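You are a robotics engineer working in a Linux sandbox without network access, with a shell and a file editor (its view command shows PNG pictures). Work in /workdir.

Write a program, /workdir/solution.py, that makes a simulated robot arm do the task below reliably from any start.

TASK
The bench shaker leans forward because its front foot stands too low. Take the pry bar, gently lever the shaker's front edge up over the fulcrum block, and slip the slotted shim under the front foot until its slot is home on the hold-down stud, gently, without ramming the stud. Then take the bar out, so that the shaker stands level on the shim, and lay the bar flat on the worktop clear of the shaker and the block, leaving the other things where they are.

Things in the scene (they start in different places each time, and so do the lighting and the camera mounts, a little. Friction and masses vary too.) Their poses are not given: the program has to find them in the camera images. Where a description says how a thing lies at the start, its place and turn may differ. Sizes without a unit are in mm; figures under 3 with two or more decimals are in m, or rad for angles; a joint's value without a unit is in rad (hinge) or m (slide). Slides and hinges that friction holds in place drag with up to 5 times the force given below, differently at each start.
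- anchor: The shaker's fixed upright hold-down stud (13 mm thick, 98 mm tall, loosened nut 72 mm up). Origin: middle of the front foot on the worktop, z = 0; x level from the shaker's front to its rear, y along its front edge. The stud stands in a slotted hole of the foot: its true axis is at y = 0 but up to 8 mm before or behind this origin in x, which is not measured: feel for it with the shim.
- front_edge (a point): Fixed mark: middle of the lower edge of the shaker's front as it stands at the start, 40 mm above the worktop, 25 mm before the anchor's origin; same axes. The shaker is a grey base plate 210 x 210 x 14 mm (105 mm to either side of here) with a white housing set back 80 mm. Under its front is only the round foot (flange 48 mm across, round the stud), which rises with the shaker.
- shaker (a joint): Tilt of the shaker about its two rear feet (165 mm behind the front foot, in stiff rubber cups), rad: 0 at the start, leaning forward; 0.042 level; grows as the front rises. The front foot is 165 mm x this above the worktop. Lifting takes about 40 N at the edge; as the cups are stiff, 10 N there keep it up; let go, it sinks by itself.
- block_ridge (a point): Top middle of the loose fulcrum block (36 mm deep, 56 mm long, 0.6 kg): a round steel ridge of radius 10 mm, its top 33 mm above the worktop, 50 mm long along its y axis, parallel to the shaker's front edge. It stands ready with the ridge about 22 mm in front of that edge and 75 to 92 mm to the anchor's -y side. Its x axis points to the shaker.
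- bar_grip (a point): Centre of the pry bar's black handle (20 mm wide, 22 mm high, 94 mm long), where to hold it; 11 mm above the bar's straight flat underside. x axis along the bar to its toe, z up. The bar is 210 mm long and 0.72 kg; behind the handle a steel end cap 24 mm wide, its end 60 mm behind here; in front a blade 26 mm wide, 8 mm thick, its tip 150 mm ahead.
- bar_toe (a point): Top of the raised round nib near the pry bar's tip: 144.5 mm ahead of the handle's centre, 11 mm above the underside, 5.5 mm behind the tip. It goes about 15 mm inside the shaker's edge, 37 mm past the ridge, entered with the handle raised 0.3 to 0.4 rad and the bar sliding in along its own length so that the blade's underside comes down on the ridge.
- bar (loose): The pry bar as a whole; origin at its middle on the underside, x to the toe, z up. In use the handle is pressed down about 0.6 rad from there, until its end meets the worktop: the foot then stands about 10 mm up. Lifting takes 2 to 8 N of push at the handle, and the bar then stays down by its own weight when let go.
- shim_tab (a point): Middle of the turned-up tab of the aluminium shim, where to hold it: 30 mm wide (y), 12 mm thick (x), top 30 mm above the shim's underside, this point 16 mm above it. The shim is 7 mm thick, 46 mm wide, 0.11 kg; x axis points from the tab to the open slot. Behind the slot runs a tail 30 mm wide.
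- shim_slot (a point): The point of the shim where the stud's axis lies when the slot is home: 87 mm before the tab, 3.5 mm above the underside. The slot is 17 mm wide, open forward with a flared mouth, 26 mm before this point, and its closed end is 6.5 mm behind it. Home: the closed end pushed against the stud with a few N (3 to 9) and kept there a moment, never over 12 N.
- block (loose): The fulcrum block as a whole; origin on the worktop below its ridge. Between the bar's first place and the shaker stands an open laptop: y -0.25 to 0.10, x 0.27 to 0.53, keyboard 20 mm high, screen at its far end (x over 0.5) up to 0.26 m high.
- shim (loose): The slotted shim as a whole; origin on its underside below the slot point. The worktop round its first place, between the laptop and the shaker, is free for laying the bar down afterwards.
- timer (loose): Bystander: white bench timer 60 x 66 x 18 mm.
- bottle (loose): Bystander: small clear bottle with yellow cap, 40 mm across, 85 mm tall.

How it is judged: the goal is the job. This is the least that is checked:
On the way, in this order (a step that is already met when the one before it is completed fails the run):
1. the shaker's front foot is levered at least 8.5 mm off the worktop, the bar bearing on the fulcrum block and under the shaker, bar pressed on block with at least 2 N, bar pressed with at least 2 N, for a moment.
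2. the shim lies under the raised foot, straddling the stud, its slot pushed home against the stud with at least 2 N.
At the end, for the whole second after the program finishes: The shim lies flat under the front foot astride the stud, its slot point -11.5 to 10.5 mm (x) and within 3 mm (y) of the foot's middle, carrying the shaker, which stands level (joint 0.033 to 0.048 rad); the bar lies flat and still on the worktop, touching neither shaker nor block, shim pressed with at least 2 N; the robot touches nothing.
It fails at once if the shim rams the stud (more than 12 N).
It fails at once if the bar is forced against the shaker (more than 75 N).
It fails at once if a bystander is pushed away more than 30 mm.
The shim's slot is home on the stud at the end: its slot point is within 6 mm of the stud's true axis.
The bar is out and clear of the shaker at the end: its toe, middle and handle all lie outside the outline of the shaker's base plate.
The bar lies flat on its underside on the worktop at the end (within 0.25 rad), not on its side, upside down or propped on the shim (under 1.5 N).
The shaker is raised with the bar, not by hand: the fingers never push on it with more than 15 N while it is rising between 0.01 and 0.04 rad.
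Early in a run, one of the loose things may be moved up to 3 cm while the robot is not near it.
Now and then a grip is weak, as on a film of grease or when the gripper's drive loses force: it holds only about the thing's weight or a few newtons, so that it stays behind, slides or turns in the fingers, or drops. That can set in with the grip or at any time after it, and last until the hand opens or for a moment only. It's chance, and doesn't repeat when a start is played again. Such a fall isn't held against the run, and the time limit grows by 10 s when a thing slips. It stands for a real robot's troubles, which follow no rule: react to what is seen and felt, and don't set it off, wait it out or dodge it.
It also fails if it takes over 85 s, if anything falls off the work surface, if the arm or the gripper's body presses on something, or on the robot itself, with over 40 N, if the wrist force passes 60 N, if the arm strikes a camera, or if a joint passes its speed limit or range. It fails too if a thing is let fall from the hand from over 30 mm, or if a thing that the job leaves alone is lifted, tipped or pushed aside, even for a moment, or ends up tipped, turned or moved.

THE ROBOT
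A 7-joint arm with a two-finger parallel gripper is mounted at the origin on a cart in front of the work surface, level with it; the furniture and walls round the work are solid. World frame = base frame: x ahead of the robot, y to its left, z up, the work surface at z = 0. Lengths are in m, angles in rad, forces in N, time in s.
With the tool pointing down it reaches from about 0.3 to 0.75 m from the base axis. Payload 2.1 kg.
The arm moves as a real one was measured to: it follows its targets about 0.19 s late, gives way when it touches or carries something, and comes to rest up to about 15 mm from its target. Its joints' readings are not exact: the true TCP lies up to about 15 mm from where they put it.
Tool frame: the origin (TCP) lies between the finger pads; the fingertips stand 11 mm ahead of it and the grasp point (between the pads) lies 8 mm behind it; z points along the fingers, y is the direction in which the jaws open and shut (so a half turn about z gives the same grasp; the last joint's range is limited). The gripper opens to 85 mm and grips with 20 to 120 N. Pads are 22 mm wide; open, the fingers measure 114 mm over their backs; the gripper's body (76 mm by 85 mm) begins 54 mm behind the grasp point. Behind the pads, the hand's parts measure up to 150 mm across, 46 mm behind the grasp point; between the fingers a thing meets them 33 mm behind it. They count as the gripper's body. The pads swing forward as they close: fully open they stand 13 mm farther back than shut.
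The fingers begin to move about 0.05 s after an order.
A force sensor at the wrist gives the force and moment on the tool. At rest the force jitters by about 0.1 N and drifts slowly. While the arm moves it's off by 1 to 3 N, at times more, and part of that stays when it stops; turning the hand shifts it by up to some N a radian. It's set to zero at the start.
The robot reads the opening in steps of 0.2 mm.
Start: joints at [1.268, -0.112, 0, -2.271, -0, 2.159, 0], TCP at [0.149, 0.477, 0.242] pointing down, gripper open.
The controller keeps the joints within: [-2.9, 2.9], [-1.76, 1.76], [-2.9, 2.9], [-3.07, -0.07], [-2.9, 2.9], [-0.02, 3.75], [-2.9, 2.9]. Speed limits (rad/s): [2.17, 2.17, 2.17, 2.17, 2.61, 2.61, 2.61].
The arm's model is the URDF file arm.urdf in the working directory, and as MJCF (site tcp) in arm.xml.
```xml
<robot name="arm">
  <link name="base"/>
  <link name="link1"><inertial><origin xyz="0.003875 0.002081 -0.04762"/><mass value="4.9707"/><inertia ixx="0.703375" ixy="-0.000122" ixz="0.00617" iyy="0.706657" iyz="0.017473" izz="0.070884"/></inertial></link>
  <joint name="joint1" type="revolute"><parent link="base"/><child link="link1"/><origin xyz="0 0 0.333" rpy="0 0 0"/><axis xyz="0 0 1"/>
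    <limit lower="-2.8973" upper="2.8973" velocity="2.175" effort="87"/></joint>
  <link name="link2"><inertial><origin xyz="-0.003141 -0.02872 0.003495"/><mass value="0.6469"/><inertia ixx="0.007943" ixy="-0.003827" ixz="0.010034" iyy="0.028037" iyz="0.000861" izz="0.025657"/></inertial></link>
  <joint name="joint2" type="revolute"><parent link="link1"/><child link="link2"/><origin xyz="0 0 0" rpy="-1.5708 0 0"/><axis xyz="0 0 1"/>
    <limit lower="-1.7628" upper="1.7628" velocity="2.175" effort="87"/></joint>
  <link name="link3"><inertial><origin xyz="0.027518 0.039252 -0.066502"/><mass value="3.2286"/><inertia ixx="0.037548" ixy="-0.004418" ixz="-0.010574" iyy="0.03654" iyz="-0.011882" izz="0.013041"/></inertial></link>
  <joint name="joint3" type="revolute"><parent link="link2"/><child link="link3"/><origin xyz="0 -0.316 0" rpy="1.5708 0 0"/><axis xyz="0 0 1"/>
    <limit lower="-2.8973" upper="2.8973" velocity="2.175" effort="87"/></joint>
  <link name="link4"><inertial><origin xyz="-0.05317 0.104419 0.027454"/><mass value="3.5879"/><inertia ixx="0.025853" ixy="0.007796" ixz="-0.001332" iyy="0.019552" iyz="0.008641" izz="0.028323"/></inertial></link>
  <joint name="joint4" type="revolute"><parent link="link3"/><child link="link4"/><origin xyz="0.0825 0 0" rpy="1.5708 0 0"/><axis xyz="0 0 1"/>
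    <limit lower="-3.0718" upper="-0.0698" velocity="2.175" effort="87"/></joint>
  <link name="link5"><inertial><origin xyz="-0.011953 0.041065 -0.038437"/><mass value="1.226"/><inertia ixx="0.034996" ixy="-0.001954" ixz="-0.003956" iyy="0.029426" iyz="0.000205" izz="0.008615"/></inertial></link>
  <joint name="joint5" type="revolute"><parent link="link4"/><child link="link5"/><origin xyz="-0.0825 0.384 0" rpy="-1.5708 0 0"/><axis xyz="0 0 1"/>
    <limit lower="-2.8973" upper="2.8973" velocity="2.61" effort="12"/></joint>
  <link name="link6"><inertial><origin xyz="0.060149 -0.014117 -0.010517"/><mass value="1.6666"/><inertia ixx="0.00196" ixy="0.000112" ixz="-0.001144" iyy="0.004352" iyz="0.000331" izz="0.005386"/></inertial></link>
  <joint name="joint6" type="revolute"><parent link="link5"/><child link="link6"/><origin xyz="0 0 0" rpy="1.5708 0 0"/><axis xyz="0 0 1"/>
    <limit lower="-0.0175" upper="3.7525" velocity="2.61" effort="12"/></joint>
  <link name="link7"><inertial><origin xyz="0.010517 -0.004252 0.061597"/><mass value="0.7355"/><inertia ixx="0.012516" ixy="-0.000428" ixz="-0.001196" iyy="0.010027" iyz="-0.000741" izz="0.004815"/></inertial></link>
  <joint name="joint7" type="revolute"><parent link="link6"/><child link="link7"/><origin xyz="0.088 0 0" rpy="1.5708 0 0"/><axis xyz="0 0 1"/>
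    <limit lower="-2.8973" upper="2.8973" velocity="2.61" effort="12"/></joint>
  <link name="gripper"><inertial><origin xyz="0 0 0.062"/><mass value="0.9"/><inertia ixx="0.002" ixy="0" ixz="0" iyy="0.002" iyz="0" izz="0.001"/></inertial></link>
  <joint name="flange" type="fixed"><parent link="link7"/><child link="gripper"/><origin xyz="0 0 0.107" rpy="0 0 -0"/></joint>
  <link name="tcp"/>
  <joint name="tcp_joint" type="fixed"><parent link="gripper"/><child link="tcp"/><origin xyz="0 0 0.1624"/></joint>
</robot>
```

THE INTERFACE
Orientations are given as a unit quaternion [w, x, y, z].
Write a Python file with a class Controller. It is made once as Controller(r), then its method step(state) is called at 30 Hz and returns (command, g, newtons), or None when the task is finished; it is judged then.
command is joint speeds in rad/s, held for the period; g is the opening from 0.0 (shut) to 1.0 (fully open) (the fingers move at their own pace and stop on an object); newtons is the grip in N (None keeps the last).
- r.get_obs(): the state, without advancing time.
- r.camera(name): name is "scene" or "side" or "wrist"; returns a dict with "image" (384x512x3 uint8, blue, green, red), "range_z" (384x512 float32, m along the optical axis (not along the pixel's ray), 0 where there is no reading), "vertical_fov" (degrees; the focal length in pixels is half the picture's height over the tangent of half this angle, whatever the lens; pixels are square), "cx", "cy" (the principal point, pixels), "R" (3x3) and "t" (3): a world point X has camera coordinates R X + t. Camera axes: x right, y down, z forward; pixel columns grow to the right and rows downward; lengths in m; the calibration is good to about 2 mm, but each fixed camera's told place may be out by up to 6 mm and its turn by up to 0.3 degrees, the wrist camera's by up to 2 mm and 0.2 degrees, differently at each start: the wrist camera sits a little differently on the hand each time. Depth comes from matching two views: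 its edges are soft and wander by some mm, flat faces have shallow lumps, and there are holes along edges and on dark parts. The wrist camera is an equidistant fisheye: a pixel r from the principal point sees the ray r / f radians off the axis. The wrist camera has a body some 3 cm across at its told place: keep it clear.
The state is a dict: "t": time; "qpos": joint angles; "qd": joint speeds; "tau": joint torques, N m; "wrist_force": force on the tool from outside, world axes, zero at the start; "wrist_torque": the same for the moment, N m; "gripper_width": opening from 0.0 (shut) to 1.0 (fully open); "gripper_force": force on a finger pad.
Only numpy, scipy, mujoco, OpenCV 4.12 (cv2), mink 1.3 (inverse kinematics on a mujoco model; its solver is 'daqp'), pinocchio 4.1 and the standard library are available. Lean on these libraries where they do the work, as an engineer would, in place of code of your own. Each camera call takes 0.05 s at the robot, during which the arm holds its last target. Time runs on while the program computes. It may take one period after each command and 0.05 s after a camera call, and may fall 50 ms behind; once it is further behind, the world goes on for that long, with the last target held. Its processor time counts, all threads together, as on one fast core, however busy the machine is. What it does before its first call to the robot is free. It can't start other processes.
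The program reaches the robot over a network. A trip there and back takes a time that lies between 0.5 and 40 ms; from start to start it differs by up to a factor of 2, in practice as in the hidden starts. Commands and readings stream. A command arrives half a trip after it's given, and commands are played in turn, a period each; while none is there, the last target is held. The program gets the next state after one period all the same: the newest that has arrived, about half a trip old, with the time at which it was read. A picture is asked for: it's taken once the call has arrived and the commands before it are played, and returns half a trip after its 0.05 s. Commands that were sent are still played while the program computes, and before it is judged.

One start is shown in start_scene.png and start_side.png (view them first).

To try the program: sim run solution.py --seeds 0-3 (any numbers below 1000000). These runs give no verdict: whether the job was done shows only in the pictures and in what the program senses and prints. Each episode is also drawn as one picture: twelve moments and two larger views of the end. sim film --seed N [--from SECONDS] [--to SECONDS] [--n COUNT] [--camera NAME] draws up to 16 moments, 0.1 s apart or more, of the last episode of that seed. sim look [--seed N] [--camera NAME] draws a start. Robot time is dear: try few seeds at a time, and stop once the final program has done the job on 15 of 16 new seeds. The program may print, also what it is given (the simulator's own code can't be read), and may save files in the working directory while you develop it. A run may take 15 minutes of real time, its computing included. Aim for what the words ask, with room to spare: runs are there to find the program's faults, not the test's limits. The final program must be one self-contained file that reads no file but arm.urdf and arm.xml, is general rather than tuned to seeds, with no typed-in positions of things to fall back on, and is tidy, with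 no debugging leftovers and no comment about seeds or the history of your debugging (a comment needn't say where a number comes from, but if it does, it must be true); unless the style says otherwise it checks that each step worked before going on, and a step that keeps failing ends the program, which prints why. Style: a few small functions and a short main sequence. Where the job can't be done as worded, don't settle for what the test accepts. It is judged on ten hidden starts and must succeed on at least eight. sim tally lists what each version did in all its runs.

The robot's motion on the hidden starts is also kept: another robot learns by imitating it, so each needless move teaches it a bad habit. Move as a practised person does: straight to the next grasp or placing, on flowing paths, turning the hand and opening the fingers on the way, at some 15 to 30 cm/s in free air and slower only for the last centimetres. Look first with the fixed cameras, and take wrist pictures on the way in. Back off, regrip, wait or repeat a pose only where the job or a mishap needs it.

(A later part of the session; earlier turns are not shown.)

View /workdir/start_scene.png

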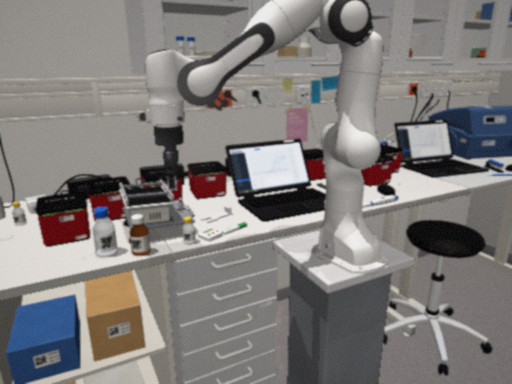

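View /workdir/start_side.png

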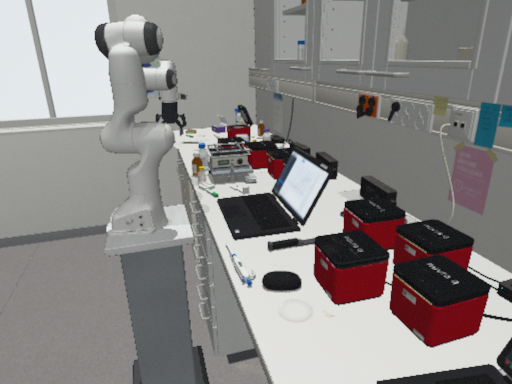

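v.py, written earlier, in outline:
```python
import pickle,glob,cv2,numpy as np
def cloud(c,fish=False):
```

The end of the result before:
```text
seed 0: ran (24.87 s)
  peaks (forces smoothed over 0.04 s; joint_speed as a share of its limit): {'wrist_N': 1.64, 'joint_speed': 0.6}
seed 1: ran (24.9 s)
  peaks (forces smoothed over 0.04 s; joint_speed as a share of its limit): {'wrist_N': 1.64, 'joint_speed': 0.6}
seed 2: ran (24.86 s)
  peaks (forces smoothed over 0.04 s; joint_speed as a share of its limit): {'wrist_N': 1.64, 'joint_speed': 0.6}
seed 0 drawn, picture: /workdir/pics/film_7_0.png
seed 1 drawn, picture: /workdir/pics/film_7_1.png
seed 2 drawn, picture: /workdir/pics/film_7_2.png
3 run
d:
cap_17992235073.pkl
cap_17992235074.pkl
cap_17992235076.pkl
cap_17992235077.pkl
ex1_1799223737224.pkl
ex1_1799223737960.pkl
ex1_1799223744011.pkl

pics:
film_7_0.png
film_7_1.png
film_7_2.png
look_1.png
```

```bash
cd /workdir; cat > v3.py <<'E'
from v import *
fs=sorted(glob.glob('d/ex1*'))
log,pics=pickle.load(open(fs[0],'rb'))
ims=[]
for p in pics[3:]:
    i=p['image'].copy();cv2.putText(i,p['tag'],(5,20),0,.7,(0,0,255),2);ims.append(i)
sel=[ims[i] for i in (0,1,2,3,5,7,9,10,11,13,15,16)]
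cv2.imwrite('a.png',np.vstack([np.hstack(sel[i:i+3]) for i in range(0,12,3)]))
import mujoco
m=mujoco.MjModel.from_xml_path('arm.xml');d=mujoco.MjData(m)
def fk(q):
    d.qpos[:]=q;mujoco.mj_forward(m,d);return d.site_xpos[0].copy(),d.site_xmat[0].reshape(3,3).copy()
np.set_printoptions(precision=4,suppress=True,linewidth=200)
for p in pics[2:]:
    x,R=fk(p['obs']['qpos']);print(p['tag'],round(p['obs']['t'],3),x,R.T@(-p['R'].T@p['t']-x),(p['R']@R).ravel(),p['obs']['gripper_width'])
for l in log[::5]:
    x,R=fk(l['qpos']);g=d.qfrc_bias.copy();xt,Rt=fk(l['qt'])
    print('%.2f'%l['t'],(1000*x).round(1),(1000*(xt-x)).round(1),(1000*(l['qt']-l['qpos'])).round(0),(l['tau']-g).round(2),l['wrist_force'].round(1))
E
python v3.py
```

View /workdir/a.png

```text
s 0.183 [0.1491 0.4771 0.2419] [-0.0672 -0.0248 -0.1316] [ 0.002  -1.     -0.0002  0.9641  0.002  -0.2654  0.2654  0.0003  0.9641] 0.9989929742388759
m0 1.783 [0.3869 0.333  0.2382] [-0.0807 -0.0171 -0.1317] [-0.089  -0.996  -0.0002  0.9603 -0.0858 -0.2655  0.2644 -0.0239  0.9641] 0.9989929742388759
r0 2.975 [0.4365 0.2742 0.2374] [-0.0672 -0.0248 -0.1316] [ 0.0019 -1.     -0.0003  0.9641  0.0019 -0.2654  0.2654  0.0002  0.9641] 0.9989929742388759
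m1 3.975 [0.4611 0.2722 0.1527] [-0.0678 -0.0231 -0.1389] [ 0.0003 -1.     -0.0009  0.9643  0.0005 -0.265   0.265  -0.0007  0.9643] 0.9989929742388759
r1 4.975 [0.4678 0.2688 0.1194] [-0.0672 -0.0248 -0.1316] [ 0.002  -1.     -0.0003  0.9641  0.0019 -0.2654  0.2654  0.0003  0.9641] 0.9989929742388759
m2 5.975 [0.4955 0.2467 0.1097] [-0.066  -0.0216 -0.1341] [ 0.0004 -1.      0.0008  0.97    0.0002 -0.2431  0.2431  0.0009  0.97  ] 0.9989929742388759
r2 6.975 [0.5166 0.2382 0.1072] [-0.0672 -0.0248 -0.1316] [ 0.0019 -1.     -0.0003  0.9641  0.0019 -0.2654  0.2654  0.0003  0.9641] 0.9989929742388759
m3 7.975 [0.4548 0.2358 0.0835] [-0.0707 -0.0321 -0.131 ] [ 0.0128 -0.9999  0.0051  0.9584  0.0108 -0.2851  0.285   0.0085  0.9585] 0.9989929742388759
r3 8.975 [0.4218 0.2196 0.0851] [-0.0672 -0.0248 -0.1316] [ 0.002  -1.     -0.0002  0.9641  0.002  -0.2654  0.2654  0.0003  0.9641] 0.9989929742388759
m4 10.042 [0.4291 0.0486 0.1298] [-0.08   -0.0209 -0.1286] [-0.0393 -0.9992 -0.0006  0.9634 -0.0377 -0.2655  0.2653 -0.011   0.9641] 0.9989929742388759
r4 11.075 [ 0.405  -0.0037  0.145 ] [-0.0672 -0.0248 -0.1316] [ 0.0019 -1.     -0.0003  0.9641  0.0019 -0.2654  0.2654  0.0003  0.9641] 0.9989929742388759
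m5 12.675 [ 0.404  -0.3024  0.2045] [-0.0769 -0.0127 -0.1299] [-0.0222 -0.9998 -0.0005  0.9641 -0.0213 -0.2646  0.2646 -0.0063  0.9643] 0.9989929742388759
r5 13.867 [ 0.3663 -0.3896  0.2167] [-0.0672 -0.0248 -0.1316] [ 0.002  -1.     -0.0003  0.9641  0.002  -0.2654  0.2654  0.0003  0.9641] 0.9989929742388759
m6 14.867 [ 0.3695 -0.3971  0.1318] [-0.0674 -0.0244 -0.1389] [ 0.0018 -1.     -0.0009  0.9642  0.002  -0.2652  0.2652 -0.0004  0.9642] 0.9989929742388759
r6 15.867 [ 0.3685 -0.3987  0.0995] [-0.0672 -0.0248 -0.1316] [ 0.002  -1.     -0.0003  0.9641  0.0019 -0.2654  0.2654  0.0003  0.9641] 0.9989929742388759
g 16.425 [ 0.3686 -0.3987  0.0995] [-0.0672 -0.0248 -0.1316] [ 0.002  -1.     -0.0003  0.9641  0.002  -0.2654  0.2654  0.0003  0.9641] 0.49949648711943795
g 16.992 [ 0.3686 -0.3987  0.0995] [-0.0672 -0.0248 -0.1316] [ 0.002  -1.     -0.0003  0.9641  0.002  -0.2654  0.2654  0.0003  0.9641] 0.25115925058548005
g 17.558 [ 0.3686 -0.3987  0.0995] [-0.0672 -0.0248 -0.1316] [ 0.002  -1.     -0.0003  0.9641  0.002  -0.2654  0.2654  0.0003  0.9641] 0.0
0.00 [149.1 477.1 241.9] [0. 0. 0.] [0. 0. 0. 0. 0. 0. 0.] [-0.   -0.19 -0.   -0.02 -0.   -0.02  0.04] [0. 0. 0.]
0.35 [149.1 477.1 241.9] [ 6.7 -1.7 -0. ] [-14.   1.   0.   1.  -0.  -0.  42.] [-0.63 -0.16 -0.54 -0.    0.1  -0.01  0.36] [-0.2  0.3  0.2]
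0.52 [153.3 475.8 241.9] [20.9 -5.5 -0.1] [-43.   5.   0.   5.   0.  -0. 130.] [-1.69 -0.07 -1.5   0.13  0.11  0.03  0.55] [-0.9  0.5 -0.7]
0.68 [168.9 470.5 241.8] [32.8 -9.4 -0.1] [-68.  10.   0.  11.  -0.  -1. 211.] [-1.7   0.03 -1.67  0.44  0.08  0.1   0.57] [-2.6  1.1  0.1]
0.85 [195.  460.1 241.2] [ 40.5 -12.8   0.4] [-85.  15.   2.  18.  -0.  -1. 276.] [-1.35 -0.04 -1.37  0.99  0.06  0.24  0.57] [ 0.1 -1.2  0.2]
1.02 [227.7 444.7 240. ] [ 45.  -16.    1.3] [-97.  20.   4.  26.  -0.  -1. 324.] [-1.07 -0.13 -1.12  1.54  0.05  0.37  0.57] [ 1.5  0.5 -0.4]
1.18 [264.  425.7 239.5] [ 46.4 -20.2   1.6] [-103.   23.    5.   30.   -0.   -2.  352.] [-0.88 -0.15 -0.97  1.45  0.04  0.36  0.54] [ 0.8 -0.6 -0. ]
1.35 [301.6 403.2 239.3] [ 44.7 -24.2   1.6] [-104.   24.    6.   31.   -0.   -2.  359.] [-0.65 -0.23 -0.74  1.39  0.04  0.33  0.51] [-0.5  1.4 -2.6]
1.52 [337.7 377.3 238.9] [ 40.3 -26.1   1.7] [-99.  23.   7.  30.  -0.  -3. 348.] [-0.34 -0.33 -0.46  1.39  0.03  0.33  0.49] [ 1.4  1.1 -0.5]
1.68 [370.1 349.5 238.4] [ 34.1 -25.2   2. ] [-88.  21.   7.  29.  -0.  -3. 317.] [-0.01 -0.37 -0.13  1.43  0.04  0.31  0.45] [ 0.1 -1.1 -0.5]
1.92 [403.7 314.9 237.8] [ 19.8 -13.4   2.3] [-51.  17.   7.  25.  -0.  -4. 221.] [ 0.98 -0.43  0.85  1.49  0.18  0.29  0.58] [ 1.8 -1.5  0.3]
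2.08 [417.1 299.2 237.6] [ 18.6 -13.4   2.4] [-49.  17.   7.  25.  -0.  -4. 182.] [-0.5  -0.31 -0.17  1.54  0.05  0.3   0.38] [-0.4 -1.  -0.2]
2.25 [429.4 283.4 237.6] [10.6 -3.4  2.4] [-24.  15.   7.  23.  -0.  -4. 102.] [ 0.74 -0.33  0.83  1.5   0.07  0.27  0.31] [ 0.6 -1.6  0.8]
2.42 [436.  274.6 237.4] [4.  5.4 2.6] [-3. 12.  7. 20. -0. -4. 43.] [ 1.08 -0.37  1.28  1.53  0.13  0.26  0.34] [ 0.2 -1.5 -0.3]
2.58 [436.5 274.1 237.3] [3.5 5.9 2.7] [-1. 11.  7. 20. -0. -4. 24.] [ 0.41 -0.32  0.79  1.55  0.14  0.27  0.37] [ 0.  -1.  -0.1]
2.75 [436.5 274.2 237.3] [3.5 5.8 2.7] [-1. 11.  7. 20. -0. -4. 19.] [ 0.41 -0.31  0.81  1.55  0.14  0.26  0.39] [-0.2 -1.  -0.3]
2.92 [436.5 274.2 237.4] [3.5 5.8 2.6] [-1. 11.  7. 20. -0. -4. 18.] [ 0.41 -0.32  0.81  1.55  0.15  0.26  0.4 ] [-0.  -1.  -0.4]
3.14 [436.5 274.2 237.3] [ 5.7  5.7 -3.5] [-3. 24.  7. 18. -0. 11. 15.] [0.31 0.06 0.73 1.33 0.14 0.34 0.39] [ 0.1 -1.2 -0.1]
3.31 [436.5 274.2 234.5] [ 11.3   5.4 -16.9] [-10.  51.   7.  12.  -0.  47.   9.] [-0.34  1.19  0.25  0.47  0.1   0.79  0.35] [-0.1 -1.7  0.1]
3.48 [440.6 275.4 223.7] [ 13.9   3.1 -28.4] [-16.  70.   7.   5.  -0.  74.   1.] [-0.61  1.35  0.04 -0.42  0.03  0.73  0.19] [-0.5 -0.7  0.1]
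3.64 [448.2 275.6 203.5] [ 12.6   0.9 -33.2] [-18.  74.   7.  -3.  -0.  86.  -9.] [-0.38  0.65  0.21 -0.76 -0.06  0.7  -0.06] [-1.1 -1.2 -1.2]
3.81 [455.7 274.4 178. ] [ 10.   -0.5 -31. ] [-18.  66.   7.  -7.  -0.  85. -17.] [-0.21 -0.18  0.38 -0.41 -0.14  0.72 -0.29] [ 0.5 -1.4 -0.6]
4.04 [462.7 271.2 143.9] [  6.    0.1 -15. ] [-13.  32.   7.  -6.  -0.  54. -22.] [ 0.1  -2.14  0.64  0.71 -0.19  0.8  -0.39] [-0.2 -1.3 -0.2]
4.21 [465.5 269.8 129.9] [ 4.5  0.3 -9.6] [-11.  19.   7.  -8.  -0.  45. -21.] [-0.15 -0.74  0.48 -0.13 -0.2   0.76 -0.4 ] [ 0.6 -1.2 -0. ]
4.38 [467.2 268.8 121.7] [ 2.8  1.2 -1.7] [ -8.   2.   7.  -7.  -0.  27. -19.] [-0.03 -1.14  0.59  0.2  -0.19  0.79 -0.39] [-0.7 -0.7 -0.5]
4.54 [467.6 268.6 119.3] [2.4 1.4 0.7] [ -7.  -3.   7.  -7.  -0.  22. -18.] [-0.11 -0.64  0.55  0.09 -0.19  0.78 -0.39] [-0.2 -1.1 -0.1]
4.71 [467.8 268.7 119.4] [2.2 1.3 0.6] [ -7.  -3.   7.  -7.  -0.  21. -18.] [-0.1  -0.61  0.55  0.06 -0.19  0.76 -0.39] [-0.3 -1.2  0.2]
4.88 [467.8 268.8 119.4] [2.2 1.2 0.6] [ -7.  -3.   7.  -7.  -0.  21. -18.] [-0.1  -0.61  0.55  0.06 -0.2   0.76 -0.39] [-0.3 -1.2  0.1]
5.11 [467.8 268.8 119.4] [ 3.3  1.  -0.2] [ -6.   5.   7.   4. -13.   8.  -9.] [-0.07 -0.53  0.57  0.11 -0.29  0.7  -0.39] [-0.4 -1.3  0.2]
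5.28 [467.9 268.5 119.2] [ 7.5 -0.2 -2.6] [ -1.  33.   7.  45. -58. -35.  24.] [ 0.36  0.37  0.85  1.06 -1.12 -0.12 -0.11] [-0.3 -1.5  0.2]
5.44 [469.4 265.3 117.1] [13.2 -0.6 -3.8] [  6.  65.   7.  95. -96. -87.  70.] [ 0.86  0.46  1.04  1.85 -1.07 -0.49  0.46] [-0.7 -1.6  0.4]
5.61 [474.2 260.3 114.7] [18.2 -1.6 -4. ] [  13.   84.    4.  122. -113. -110.   91.] [ 1.34  0.41  0.94  1.52 -1.02 -0.49  0.42] [-0.4 -0.7  0.4]
5.78 [482.8 254.5 112.3] [20.7 -3.2 -2.9] [  18.   88.    1.  128. -113. -114.   93.] [ 1.3   0.2   0.88  1.29 -0.98 -0.5   0.41] [-0.2 -1.9  0.2]
6.01 [497.7 245.4 109.3] [15.7 -1.   0.1] [ 14.  61.   0.  91. -71. -78.  63.] [ 1.08 -0.45  0.75  1.1  -0.74 -0.38  0.36] [ 0.1 -0.4  0.5]
6.17 [506.2 242.  107.5] [13.2 -1.6  2.5] [ 13.  47.   0.  75. -62. -69.  55.] [ 1.14 -0.54  0.7   1.36 -0.95 -0.49  0.4 ] [-0.6 -1.2  1. ]
6.34 [512.6 238.5 107.3] [7.4 1.5 2.7] [ 11.  26.   0.  45. -33. -41.  34.] [ 1.2  -0.55  0.74  1.16 -0.83 -0.46  0.37] [-0.2 -1.1  0.3]
6.51 [515.6 238.2 106.8] [4.4 1.8 3.2] [  9.  15.   0.  30. -23. -30.  26.] [ 1.19 -0.44  0.7   1.27 -0.92 -0.49  0.39] [-0.9 -1.2  0.1]
6.67 [516.4 238.2 106.9] [3.6 1.8 3.1] [  9.  13.   0.  26. -22. -27.  25.] [ 1.23 -0.19  0.72  1.31 -0.94 -0.49  0.39] [-0.4 -0.9  0.3]
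6.84 [516.5 238.2 107.1] [3.5 1.8 2.9] [  9.  13.   0.  25. -22. -26.  25.] [ 1.23 -0.13  0.73  1.3  -0.94 -0.49  0.4 ] [-0.5 -0.8  0.1]
7.08 [516.6 238.2 107.2] [1.3 2.  2.1] [  8.   6.   0.  14. -14. -16.  14.] [ 1.23 -0.14  0.73  1.28 -0.92 -0.48  0.39] [-0.5 -0.8  0.1]
7.24 [516.5 238.2 107.2] [-10.5   2.4  -1.7] [ -0. -29.   0. -48.  27.  38. -43.] [ 1.12 -0.5   0.99 -0.54  0.1   0.18 -0.26] [-0.2 -0.7  0. ]
7.41 [512.9 239.8 103.1] [-25.3   0.4  -2.5] [ -14.  -84.    0. -134.   82.  108. -115.] [-0.26 -2.67  0.15 -1.34  1.02  0.67 -0.49] [ 0.1 -0.2  0.7]
7.58 [499.3 244.5  93.2] [-32.6  -6.5   3. ] [ -24. -128.    0. -190.  106.  142. -154.] [-1.   -3.57 -0.55 -0.71  0.91  0.68 -0.46] [ 0.8 -0.1 -1.3]
7.74 [481.3 243.9  86.8] [-34.4 -10.9   6.3] [ -25. -143.    0. -207.  112.  151. -162.] [-0.41 -2.92 -0.21 -0.62  0.86  0.71 -0.42] [-0.3 -0.2  0.2]
7.91 [462.3 238.7  84.1] [-31.1 -12.2   7.1] [ -20. -133.    0. -190.  101.  138. -146.] [ 0.01 -2.16  0.04 -0.48  0.81  0.71 -0.39] [-0.1  0.6  1. ]
8.14 [439.3 227.9  83.5] [-17.6  -6.8   6.7] [  -9.  -85.    0. -115.   67.   86.  -94.] [ 0.1  -1.63  0.11 -0.19  0.87  0.79 -0.41] [-1.  -1.7  0.1]
8.31 [428.9 223.5  83.6] [-8.9 -3.5  6.4] [ -5. -53.   0. -64.  39.  46. -54.] [-0.09 -1.69 -0.04  0.2   0.74  0.75 -0.34] [-0.6 -1.6 -0. ]
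8.47 [423.  220.1  84.1] [-3.  -0.1  5.9] [ -2. -32.   0. -31.  26.  25. -34.] [-0.05 -1.7   0.02  0.12  0.8   0.79 -0.37] [-0.4 -1.6  0.1]
8.64 [421.8 219.6  85. ] [-1.8  0.4  5. ] [ -1. -25.   0. -24.  24.  21. -31.] [-0.11 -1.79 -0.03 -0.33  0.82  0.75 -0.39] [-0.2 -1.4 -0.2]
8.81 [421.8 219.6  85.1] [-1.8  0.4  4.9] [ -1. -24.   0. -23.  24.  20. -30.] [-0.11 -1.91 -0.02 -0.4   0.82  0.75 -0.4 ] [ 0.1 -1.1 -0.2]
9.04 [421.8 219.6  85.1] [-1.4 -1.4  5.5] [ -5. -27.   0. -25.  24.  19. -28.] [-0.11 -1.91 -0.02 -0.4   0.82  0.75 -0.39] [-0.  -1.  -0.1]
9.21 [422.1 218.7  85.2] [  1.4 -18.6  11.1] [-40. -53.   0. -40.  22.   8.  -3.] [-1.7  -2.53 -1.31 -0.41  0.91  0.62 -0.02] [-0.7 -0.9 -0.6]
9.38 [426.  206.7  87.8] [  0.9 -39.4  18.6] [-81. -89.   0. -60.  17. -11.  40.] [-2.46 -3.04 -2.2  -0.43  0.91  0.1   0.5 ] [-0.6 -0.1 -0.1]
9.54 [434.5 176.7  95. ] [ -7.  -50.4  23.2] [-104. -118.    2.  -75.   15.  -35.   70.] [-1.49 -2.93 -1.4  -0.57  0.89 -0.53  0.48] [ 0.5 -0.4 -2. ]
9.71 [439.1 134.4 106. ] [-15.9 -50.7  23.7] [-110. -132.    6.  -83.   15.  -44.   87.] [-0.57 -2.57 -0.63 -0.67  0.81 -0.5   0.47] [-0.7 -1.2 -0.9]
9.88 [437.   89.3 118.5] [-21.8 -43.9  20.8] [-103. -130.    8.  -83.   15.  -42.   90.] [ 0.01 -2.02 -0.17 -0.75  0.77 -0.5   0.44] [-0.7 -1.   0.4]
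10.11 [425.   35.1 133.5] [-18.7 -18.4  12.7] [-52. -90.   8. -58.  15. -27.  62.] [ 2.27 -0.88  1.53 -0.4   0.58 -0.4   0.28] [-0.1 -3.3 -0.3]
10.28 [416.3  14.9 139.7] [-15.7 -13.4  10. ] [-43. -73.   8. -45.  15. -24.  52.] [-0.21 -1.46  0.09 -0.37  0.77 -0.45  0.4 ] [-1.5 -1.9  0.1]
10.44 [409.1   1.  143.3] [-9.1 -1.   6.7] [-13. -45.   8. -26.  15. -16.  26.] [ 0.65 -1.26  0.72 -0.2   0.73 -0.41  0.36] [-1.1 -0.5 -0. ]
10.61 [406.   -3.7 145.1] [-6.   3.7  4.9] [ -2. -30.   8. -15.  15. -14.  17.] [ 0.15 -1.38  0.55 -0.29  0.78 -0.44  0.38] [-0.4 -1.7  0.1]
10.78 [405.2  -3.7 145.1] [-5.2  3.7  4.9] [ -2. -28.   8. -13.  15. -14.  12.] [ 0.07 -1.72  0.51 -0.3   0.78 -0.4   0.4 ] [-0.6 -1.   0.2]
10.94 [405.   -3.7 145. ] [-5.   3.7  5. ] [ -2. -28.   8. -12.  15. -14.  11.] [ 0.07 -1.71  0.5  -0.31  0.78 -0.4   0.4 ] [-0.4 -1.   0.2]
11.18 [405.   -3.7 145. ] [-3.9  1.3  5.5] [ -8. -26.   8.  -9.  15. -16.  10.] [ 0.03 -1.7   0.48 -0.3   0.79 -0.4   0.4 ] [-0.6 -1.  -0.1]
11.34 [405.   -4.4 145. ] [  1.9 -11.7   8.6] [-39. -14.   8.  13.  15. -26.   6.] [-1.32 -1.82 -0.41  0.76  0.85 -0.33  0.4 ] [-0.8 -0.2 -0.4]
11.51 [406.  -13.9 146. ] [  9.8 -26.9  13. ] [-75.   5.   8.  48.  15. -43.  -0.] [-1.66 -1.58 -0.81  2.14  0.81 -0.36  0.34] [-0.6 -0.2 -1.7]
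11.68 [411.3 -36.1 152.8] [ 13.7 -39.2  13.3] [-99.  32.   8.  77.  15. -53.  -6.] [-1.37 -0.24 -0.78  1.89  0.69 -0.38  0.15] [-0.9 -1.6  0.7]
11.84 [418.9 -68.5 163.1] [ 13.1 -49.4  11.3] [-116.   55.    8.   97.   15.  -57.  -13.] [-1.24  0.25 -0.8   1.51  0.58 -0.43 -0.06] [-1.2 -1.6  0.5]
12.01 [ 425.5 -109.   172.4] [  8.7 -57.1  10.6] [-126.   65.    8.  108.   15.  -61.  -21.] [-1.17 -0.02 -0.83  1.42  0.47 -0.43 -0.26] [-0.8 -1.5 -1.3]
12.18 [ 428.5 -155.6  180.9] [  2.  -61.2  10.8] [-130.   67.    8.  113.   15.  -63.  -27.] [-1.08 -0.3  -0.83  1.36  0.42 -0.44 -0.38] [ 0.2 -0.7 -0.9]
12.34 [ 425.9 -205.9  189.3] [ -4.9 -60.6  10.7] [-126.   65.    8.  111.   15.  -63.  -28.] [-0.85 -0.43 -0.72  1.28  0.42 -0.45 -0.38] [-0.2  0.4  0.3]
12.51 [ 417.3 -256.2  197.3] [-10.2 -55.4  10. ] [-115.   61.    8.  105.   15.  -61.  -26.] [-0.52 -0.47 -0.47  1.21  0.43 -0.46 -0.38] [-1.4  1.3 -1. ]
12.74 [ 398.1 -318.6  206.9] [ -6.4 -30.1   6.4] [-65.  42.   8.  73.  15. -47. -20.] [ 2.4  -0.38  1.9   0.43  0.47 -0.55 -0.42] [-1.6 -2.9  1.2]
12.91 [ 387.2 -345.3  210.3] [ -8.8 -29.9   7.3] [-65.  39.   8.  71.  15. -46. -19.] [-0.84 -0.58 -0.3   1.59  0.52 -0.42 -0.28] [-0.6 -0.9 -0.7]
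13.07 [ 376.2 -368.6  214.2] [ -5.5 -20.1   5.6] [-47.  30.   8.  57.  15. -39. -21.] [-0.01 -0.39  0.34  1.26  0.5  -0.46 -0.41] [ 0.2 -0.6  0.1]
13.24 [ 366.9 -385.9  216.8] [ 3.1 -4.1  3.2] [-14.  18.   8.  34.  15. -28. -18.] [ 1.3  -0.36  1.52  1.06  0.56 -0.49 -0.4 ] [-1.6 -1.4 -0.5]
13.41 [ 365.1 -390.5  217. ] [4.9 0.5 3. ] [ -5.  12.   8.  25.  15. -24. -17.] [ 0.26 -0.46  0.81  1.37  0.6  -0.46 -0.28] [-1.1 -0.6  0. ]
13.57 [ 366.1 -389.9  216.7] [ 3.9 -0.1  3.3] [ -5.  10.   6.  24.  15. -24. -17.] [-0.02 -0.41  0.44  1.51  0.61 -0.44 -0.25] [-0.9 -0.6 -0.3]
13.74 [ 366.3 -389.6  216.7] [ 3.7 -0.4  3.3] [ -5.  10.   5.  24.  15. -24. -17.] [ 0.02 -0.37  0.51  1.5   0.61 -0.44 -0.25] [-0.8 -0.8 -0.1]
13.97 [ 366.3 -389.6  216.7] [ 3.9 -0.8  0.9] [ -6.  14.   5.  23.  15. -18. -17.] [ 0.02 -0.34  0.5   1.48  0.62 -0.44 -0.25] [-1.  -0.8 -0. ]
14.13 [ 366.1 -389.5  215.7] [  5.1  -3.1 -10.9] [ -7.  35.   5.  16.  15.  12. -19.] [-0.11  0.72  0.41  0.72  0.61 -0.03 -0.27] [-1.  -0.5  0.3]
14.30 [ 365.4 -388.7  208.3] [  6.9  -6.7 -24.1] [ -9.  58.   5.   5.  15.  58. -21.] [-0.4   1.29  0.19 -0.07  0.59  0.8  -0.27] [-1.  -0.1  0.8]
14.47 [ 367.8 -391.3  192.1] [  5.   -6.7 -32.3] [-11.  66.   5.  -8.  15.  84. -24.] [-0.68  1.05 -0.02 -1.04  0.57  0.69 -0.31] [-0.2 -0.6  1.3]
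14.63 [ 369.8 -394.6  167.8] [  2.5  -4.8 -32.5] [-12.  62.   5. -16.  15.  89. -26.] [-0.6   0.09  0.03 -0.64  0.53  0.71 -0.38] [-0.6 -1.2 -0.4]
14.80 [ 369.8 -396.7  141.5] [  1.4  -3.4 -26.5] [-11.  49.   5. -16.  15.  80. -28.] [-0.52 -0.63  0.1  -0.21  0.51  0.74 -0.39] [-1.  -0.9  0.6]
15.03 [ 368.6 -397.7  113.9] [  1.6  -2.3 -11.6] [-10.  20.   5. -13.  15.  52. -27.] [-0.48 -1.13  0.15  0.01  0.49  0.79 -0.39] [-1.1 -1.2 -0.4]
15.20 [ 368.5 -398.3  104.2] [ 1.5 -1.7 -4.2] [ -9.   5.   5. -10.  15.  33. -27.] [-0.51 -0.86  0.14 -0.01  0.49  0.78 -0.39] [-0.7 -1.  -0.1]
15.37 [ 368.3 -398.4   99.6] [ 1.7 -1.6  0.4] [ -8.  -4.   5.  -9.  15.  23. -26.] [-0.51 -0.88  0.13  0.05  0.49  0.79 -0.39] [-0.8 -0.9 -0.6]
15.53 [ 368.5 -398.6   99.5] [ 1.5 -1.4  0.5] [ -8.  -4.   5.  -9.  15.  22. -26.] [-0.52 -0.58  0.12 -0.09  0.49  0.75 -0.39] [-1.1 -0.9 -0.1]
15.70 [ 368.5 -398.7   99.5] [ 1.5 -1.3  0.5] [ -8.  -4.   5.  -9.  15.  21. -26.] [-0.51 -0.59  0.13 -0.09  0.49  0.76 -0.39] [-0.9 -0.9 -0.1]
15.93 [ 368.5 -398.7   99.5] [ 1.5 -1.3  0.5] [ -8.  -4.   5.  -9.  15.  21. -26.] [-0.52 -0.58  0.13 -0.08  0.49  0.76 -0.39] [-0.7 -0.7 -0. ]
16.10 [ 368.6 -398.7   99.5] [ 1.4 -1.3  0.5] [ -8.  -4.   5.  -9.  15.  21. -26.] [-0.52 -0.58  0.13 -0.09  0.48  0.75 -0.39] [-0.6 -0.7  0. ]
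16.27 [ 368.6 -398.7   99.5] [ 1.4 -1.3  0.5] [ -8.  -4.   5.  -9.  15.  21. -26.] [-0.52 -0.59  0.12 -0.08  0.49  0.75 -0.39] [-0.9 -0.9 -0. ]
16.49 [ 368.6 -398.7   99.5] [ 1.4 -1.3  0.5] [ -8.  -4.   5.  -9.  15.  21. -26.] [-0.52 -0.59  0.13 -0.08  0.48  0.75 -0.4 ] [-0.9 -0.8 -0.1]
16.66 [ 368.6 -398.7   99.5] [ 1.4 -1.3  0.5] [ -8.  -4.   5.  -9.  15.  21. -26.] [-0.52 -0.58  0.13 -0.09  0.49  0.75 -0.39] [-0.9 -0.7 -0.1]
16.82 [ 368.6 -398.7   99.5] [ 1.4 -1.3  0.5] [ -8.  -4.   5.  -9.  15.  21. -26.] [-0.52 -0.58  0.12 -0.08  0.49  0.75 -0.39] [-0.8 -0.8 -0.1]
17.06 [ 368.6 -398.7   99.5] [ 1.4 -1.3  0.5] [ -8.  -4.   5.  -9.  15.  21. -26.] [-0.52 -0.58  0.12 -0.08  0.49  0.75 -0.39] [-0.9 -0.6 -0. ]
17.23 [ 368.6 -398.7   99.5] [ 1.4 -1.3  0.5] [ -8.  -4.   5.  -9.  15.  21. -26.] [-0.52 -0.58  0.13 -0.08  0.49  0.76 -0.39] [-0.9 -0.9 -0.1]
17.39 [ 368.6 -398.7   99.5] [ 1.4 -1.3  0.5] [ -8.  -4.   5.  -9.  15.  21. -26.] [-0.51 -0.58  0.12 -0.09  0.49  0.75 -0.39] [-0.7 -0.9 -0. ]
17.62 [ 368.6 -398.7   99.5] [1.5 0.  0.5] [ -7.  -6.   5. -13.  15.  22. -25.] [-0.52 -0.58  0.12 -0.09  0.49  0.75 -0.39] [-0.9 -0.8 -0.3]
17.79 [ 368.5 -398.6   99.4] [1.6 3.3 0.6] [ -2. -12.   5. -21.  15.  25. -20.] [ 0.1  -0.73  0.58 -0.49  0.49  0.74 -0.35] [-0.9 -0.8 -0.1]
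17.96 [ 368.3 -397.6   98.6] [1.9 5.6 1.5] [  2. -18.   4. -27.  15.  26. -16.] [ 0.5  -1.21  0.69 -0.44  0.51  0.75 -0.27] [-1.  -0.4  0.5]
18.12 [ 368.5 -395.4   97.1] [1.8 6.7 3. ] [  6. -24.   2. -31.  15.  26. -12.] [ 0.74 -1.73  0.57 -0.37  0.54  0.75 -0.18] [-0.8 -0.6 -0.1]
18.29 [ 368.7 -393.1   95.5] [1.6 7.8 4.6] [ 10. -29.  -1. -35.  15.  25.  -7.] [ 0.95 -2.22  0.61 -0.37  0.56  0.75 -0.09] [-0.4 -1.   0.1]
18.46 [ 369.  -390.6   94.2] [1.3 8.6 5.9] [ 12. -34.  -2. -38.  15.  24.  -3.] [ 0.93 -2.46  0.62 -0.35  0.62  0.76  0.01] [-0.8 -1.1  0.2]
18.62 [ 369.1 -387.6   93.9] [1.1 9.  6.2] [ 12. -36.  -2. -39.  15.  24.   1.] [ 0.88 -2.36  0.57 -0.38  0.67  0.76  0.12] [-1.3 -0.1 -0.7]
18.79 [ 369.1 -384.4   94. ] [1.1 9.1 6. ] [ 13. -36.  -2. -40.  15.  25.   6.] [ 0.87 -2.25  0.54 -0.4   0.7   0.76  0.22] [-0.6 -0.7  0.2]
18.96 [ 368.9 -381.3   94.1] [1.2 9.3 5.9] [ 13. -36.  -2. -40.  15.  25.  10.] [ 0.88 -2.22  0.53 -0.39  0.75  0.75  0.33] [-0.4 -0.9 -0.1]
19.12 [ 368.6 -378.1   94.1] [1.4 6.7 5.9] [ 10. -31.  -2. -32.  15.  22.  11.] [ 0.89 -2.22  0.53 -0.39  0.79  0.75  0.4 ] [-1.  -1.1  0.3]
19.29 [ 368.4 -376.1   94.3] [1.7 1.4 5.7] [  3. -21.  -2. -18.  15.  18.   6.] [ 0.37 -2.11  0.11 -0.13  0.78  0.78  0.37] [-1.1 -0.5 -0.4]
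19.46 [ 368.6 -376.3   94.6] [ 1.6 -1.7  5.5] [ -1. -15.  -2. -10.  15.  14.   1.] [-0.28 -2.04 -0.37  0.37  0.79  0.75  0.31] [-1.  -0.7 -0.1]
19.62 [ 368.6 -376.6   94.6] [ 1.6 -4.8  5.5] [-5. -9. -2. -1. 15. 11. -3.] [-0.74 -1.91 -0.72  0.92  0.78  0.76  0.26] [-0.6 -0.3 -0.1]
19.79 [ 367.7 -377.7   94.7] [ 2.6 -6.9  5.4] [-6. -4. -2.  7. 15.  7. -7.] [-0.64 -1.76 -0.65  1.38  0.72  0.76  0.13] [-1.1 -0.5 -0.1]
19.96 [ 366.9 -380.2   95.6] [ 3.4 -7.8  4.5] [ -6.   2.  -2.  14.  15.   5. -12.] [-0.53 -1.25 -0.55  1.32  0.66  0.62  0.02] [-0.9 -0.7  0.4]
20.12 [ 366.7 -383.2   97. ] [ 3.5 -8.1  3. ] [ -7.   8.  -2.  18.  15.   2. -16.] [-0.53 -0.71 -0.54  1.26  0.62  0.47 -0.08] [-0.8 -0.8  0.1]
20.29 [ 366.6 -386.1   98.5] [ 3.6 -8.6  1.6] [ -7.  14.  -2.  23.  15.  -1. -20.] [-0.55 -0.22 -0.54  1.26  0.57  0.35 -0.17] [-0.8 -0.7 -0.1]
20.46 [ 366.5 -389.    99.7] [ 3.6 -9.   0.3] [ -7.  19.  -2.  28.  15.  -4. -25.] [-0.56  0.04 -0.53  1.25  0.53  0.23 -0.28] [-0.8 -0.5 -0.2]
20.62 [ 366.6 -392.1  100. ] [ 3.5 -7.9  1.3] [ -6.  16.  -2.  27.  15.  -9. -27.] [-0.56 -0.05 -0.52  1.26  0.48  0.15 -0.38] [-0.5 -0.7 -0.5]
20.79 [ 366.9 -395.   100.2] [ 3.2 -5.1  4.4] [ -3.   5.  -2.  22.  15. -16. -27.] [-0.32 -0.55 -0.31  1.35  0.47 -0.06 -0.4 ] [-1.  -0.8 -0. ]
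20.96 [ 368.1 -396.7  101.7] [ 2.  -3.5  6.3] [ -2.  -1.  -2.  20.  15. -24. -27.] [-0.43 -0.89 -0.38  1.26  0.48 -0.33 -0.39] [-0.7 -0.7 -0. ]
21.12 [ 369.4 -398.   103.2] [ 0.8 -2.1  8.1] [ -2.  -8.  -2.  17.  15. -31. -27.] [-0.42 -1.44 -0.38  1.3   0.48 -0.46 -0.39] [-0.8 -0.5  0.1]
21.29 [ 370.2 -398.9  104.7] [-0.  -1.2 10. ] [ -2. -14.  -2.  13.  15. -34. -27.] [-0.43 -2.01 -0.38  1.3   0.48 -0.44 -0.39] [-0.9 -0.  -0.2]
21.46 [ 370.9 -399.8  106.3] [-0.8 -0.4 11.6] [ -2. -20.  -2.   9.  15. -35. -27.] [-0.42 -2.48 -0.37  1.32  0.48 -0.43 -0.39] [-1.  -0.2 -0.5]
21.62 [ 371.4 -400.3  108.8] [-1.2  0.1 12.5] [ -2. -24.  -2.   7.  15. -35. -27.] [-0.42 -2.49 -0.37  1.33  0.48 -0.43 -0.39] [-0.6 -0.7 -0.5]
21.79 [ 371.5 -400.5  112.1] [-1.4  0.4 12.5] [ -2. -24.  -2.   6.  15. -35. -27.] [-0.42 -2.35 -0.37  1.31  0.48 -0.44 -0.39] [-0.7  0.1  0.1]
21.96 [ 371.5 -400.5  115.6] [-1.4  0.5 12.4] [ -2. -24.  -2.   6.  15. -35. -27.] [-0.41 -2.29 -0.36  1.31  0.48 -0.44 -0.39] [-0.7 -0.  -0.1]
22.12 [ 371.4 -400.5  119.1] [-1.4  0.4  9.6] [ -2. -18.  -2.   5.  15. -28. -27.] [-0.4  -2.31 -0.36  1.32  0.48 -0.44 -0.39] [-0.8 -0.9 -0.1]
22.29 [ 371.4 -400.5  121.3] [-1.4  0.4  4.1] [ -2.  -8.  -2.   3.  15. -17. -27.] [-0.41 -1.55 -0.36  0.78  0.48 -0.44 -0.4 ] [-0.9 -0.6  0. ]
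22.46 [ 371.4 -400.5  121.3] [-1.3  0.4  0.7] [ -2.  -1.  -2.   2.  15.  -9. -27.] [-0.41 -0.71 -0.36  0.26  0.48 -0.35 -0.4 ] [-0.8 -0.2 -0.1]
22.62 [ 371.4 -400.5  121.1] [-1.2  0.3 -2.5] [ -2.   5.  -2.   1.  15.  -1. -27.] [-0.42  0.07 -0.36 -0.23  0.48 -0.24 -0.39] [-0.9 -0.7 -0.2]
22.79 [ 371.  -400.   119.6] [-0.8 -0.2 -4.2] [ -2.   8.  -2.  -1.  15.   6. -27.] [-0.42  0.07 -0.37 -0.24  0.48  0.02 -0.39] [-0.5 -0.4 -0.2]
22.96 [ 370.1 -399.1  116.4] [ 0.  -1.  -4.5] [ -2.   9.  -2.  -2.  15.  14. -27.] [-0.42 -0.14 -0.37 -0.09  0.48  0.35 -0.39] [-1.3 -0.6 -0.2]
23.12 [ 369.2 -398.2  113.1] [ 0.9 -2.  -4.5] [ -2.   9.  -2.  -3.  15.  22. -27.] [-0.41 -0.19 -0.37 -0.    0.48  0.64 -0.39] [-1.1 -0.6  0.6]
23.29 [ 368.6 -397.4  110.1] [ 1.5 -2.7 -4.8] [ -2.  10.  -2.  -5.  15.  29. -27.] [-0.43 -0.11 -0.38 -0.07  0.48  0.77 -0.39] [-0.9 -0.3  0.2]
23.46 [ 368.6 -397.4  107.1] [ 1.5 -2.6 -5.1] [ -2.  10.  -2.  -6.  15.  31. -27.] [-0.43 -0.1  -0.38 -0.2   0.48  0.76 -0.4 ] [-0.9 -0.6  0.5]
```

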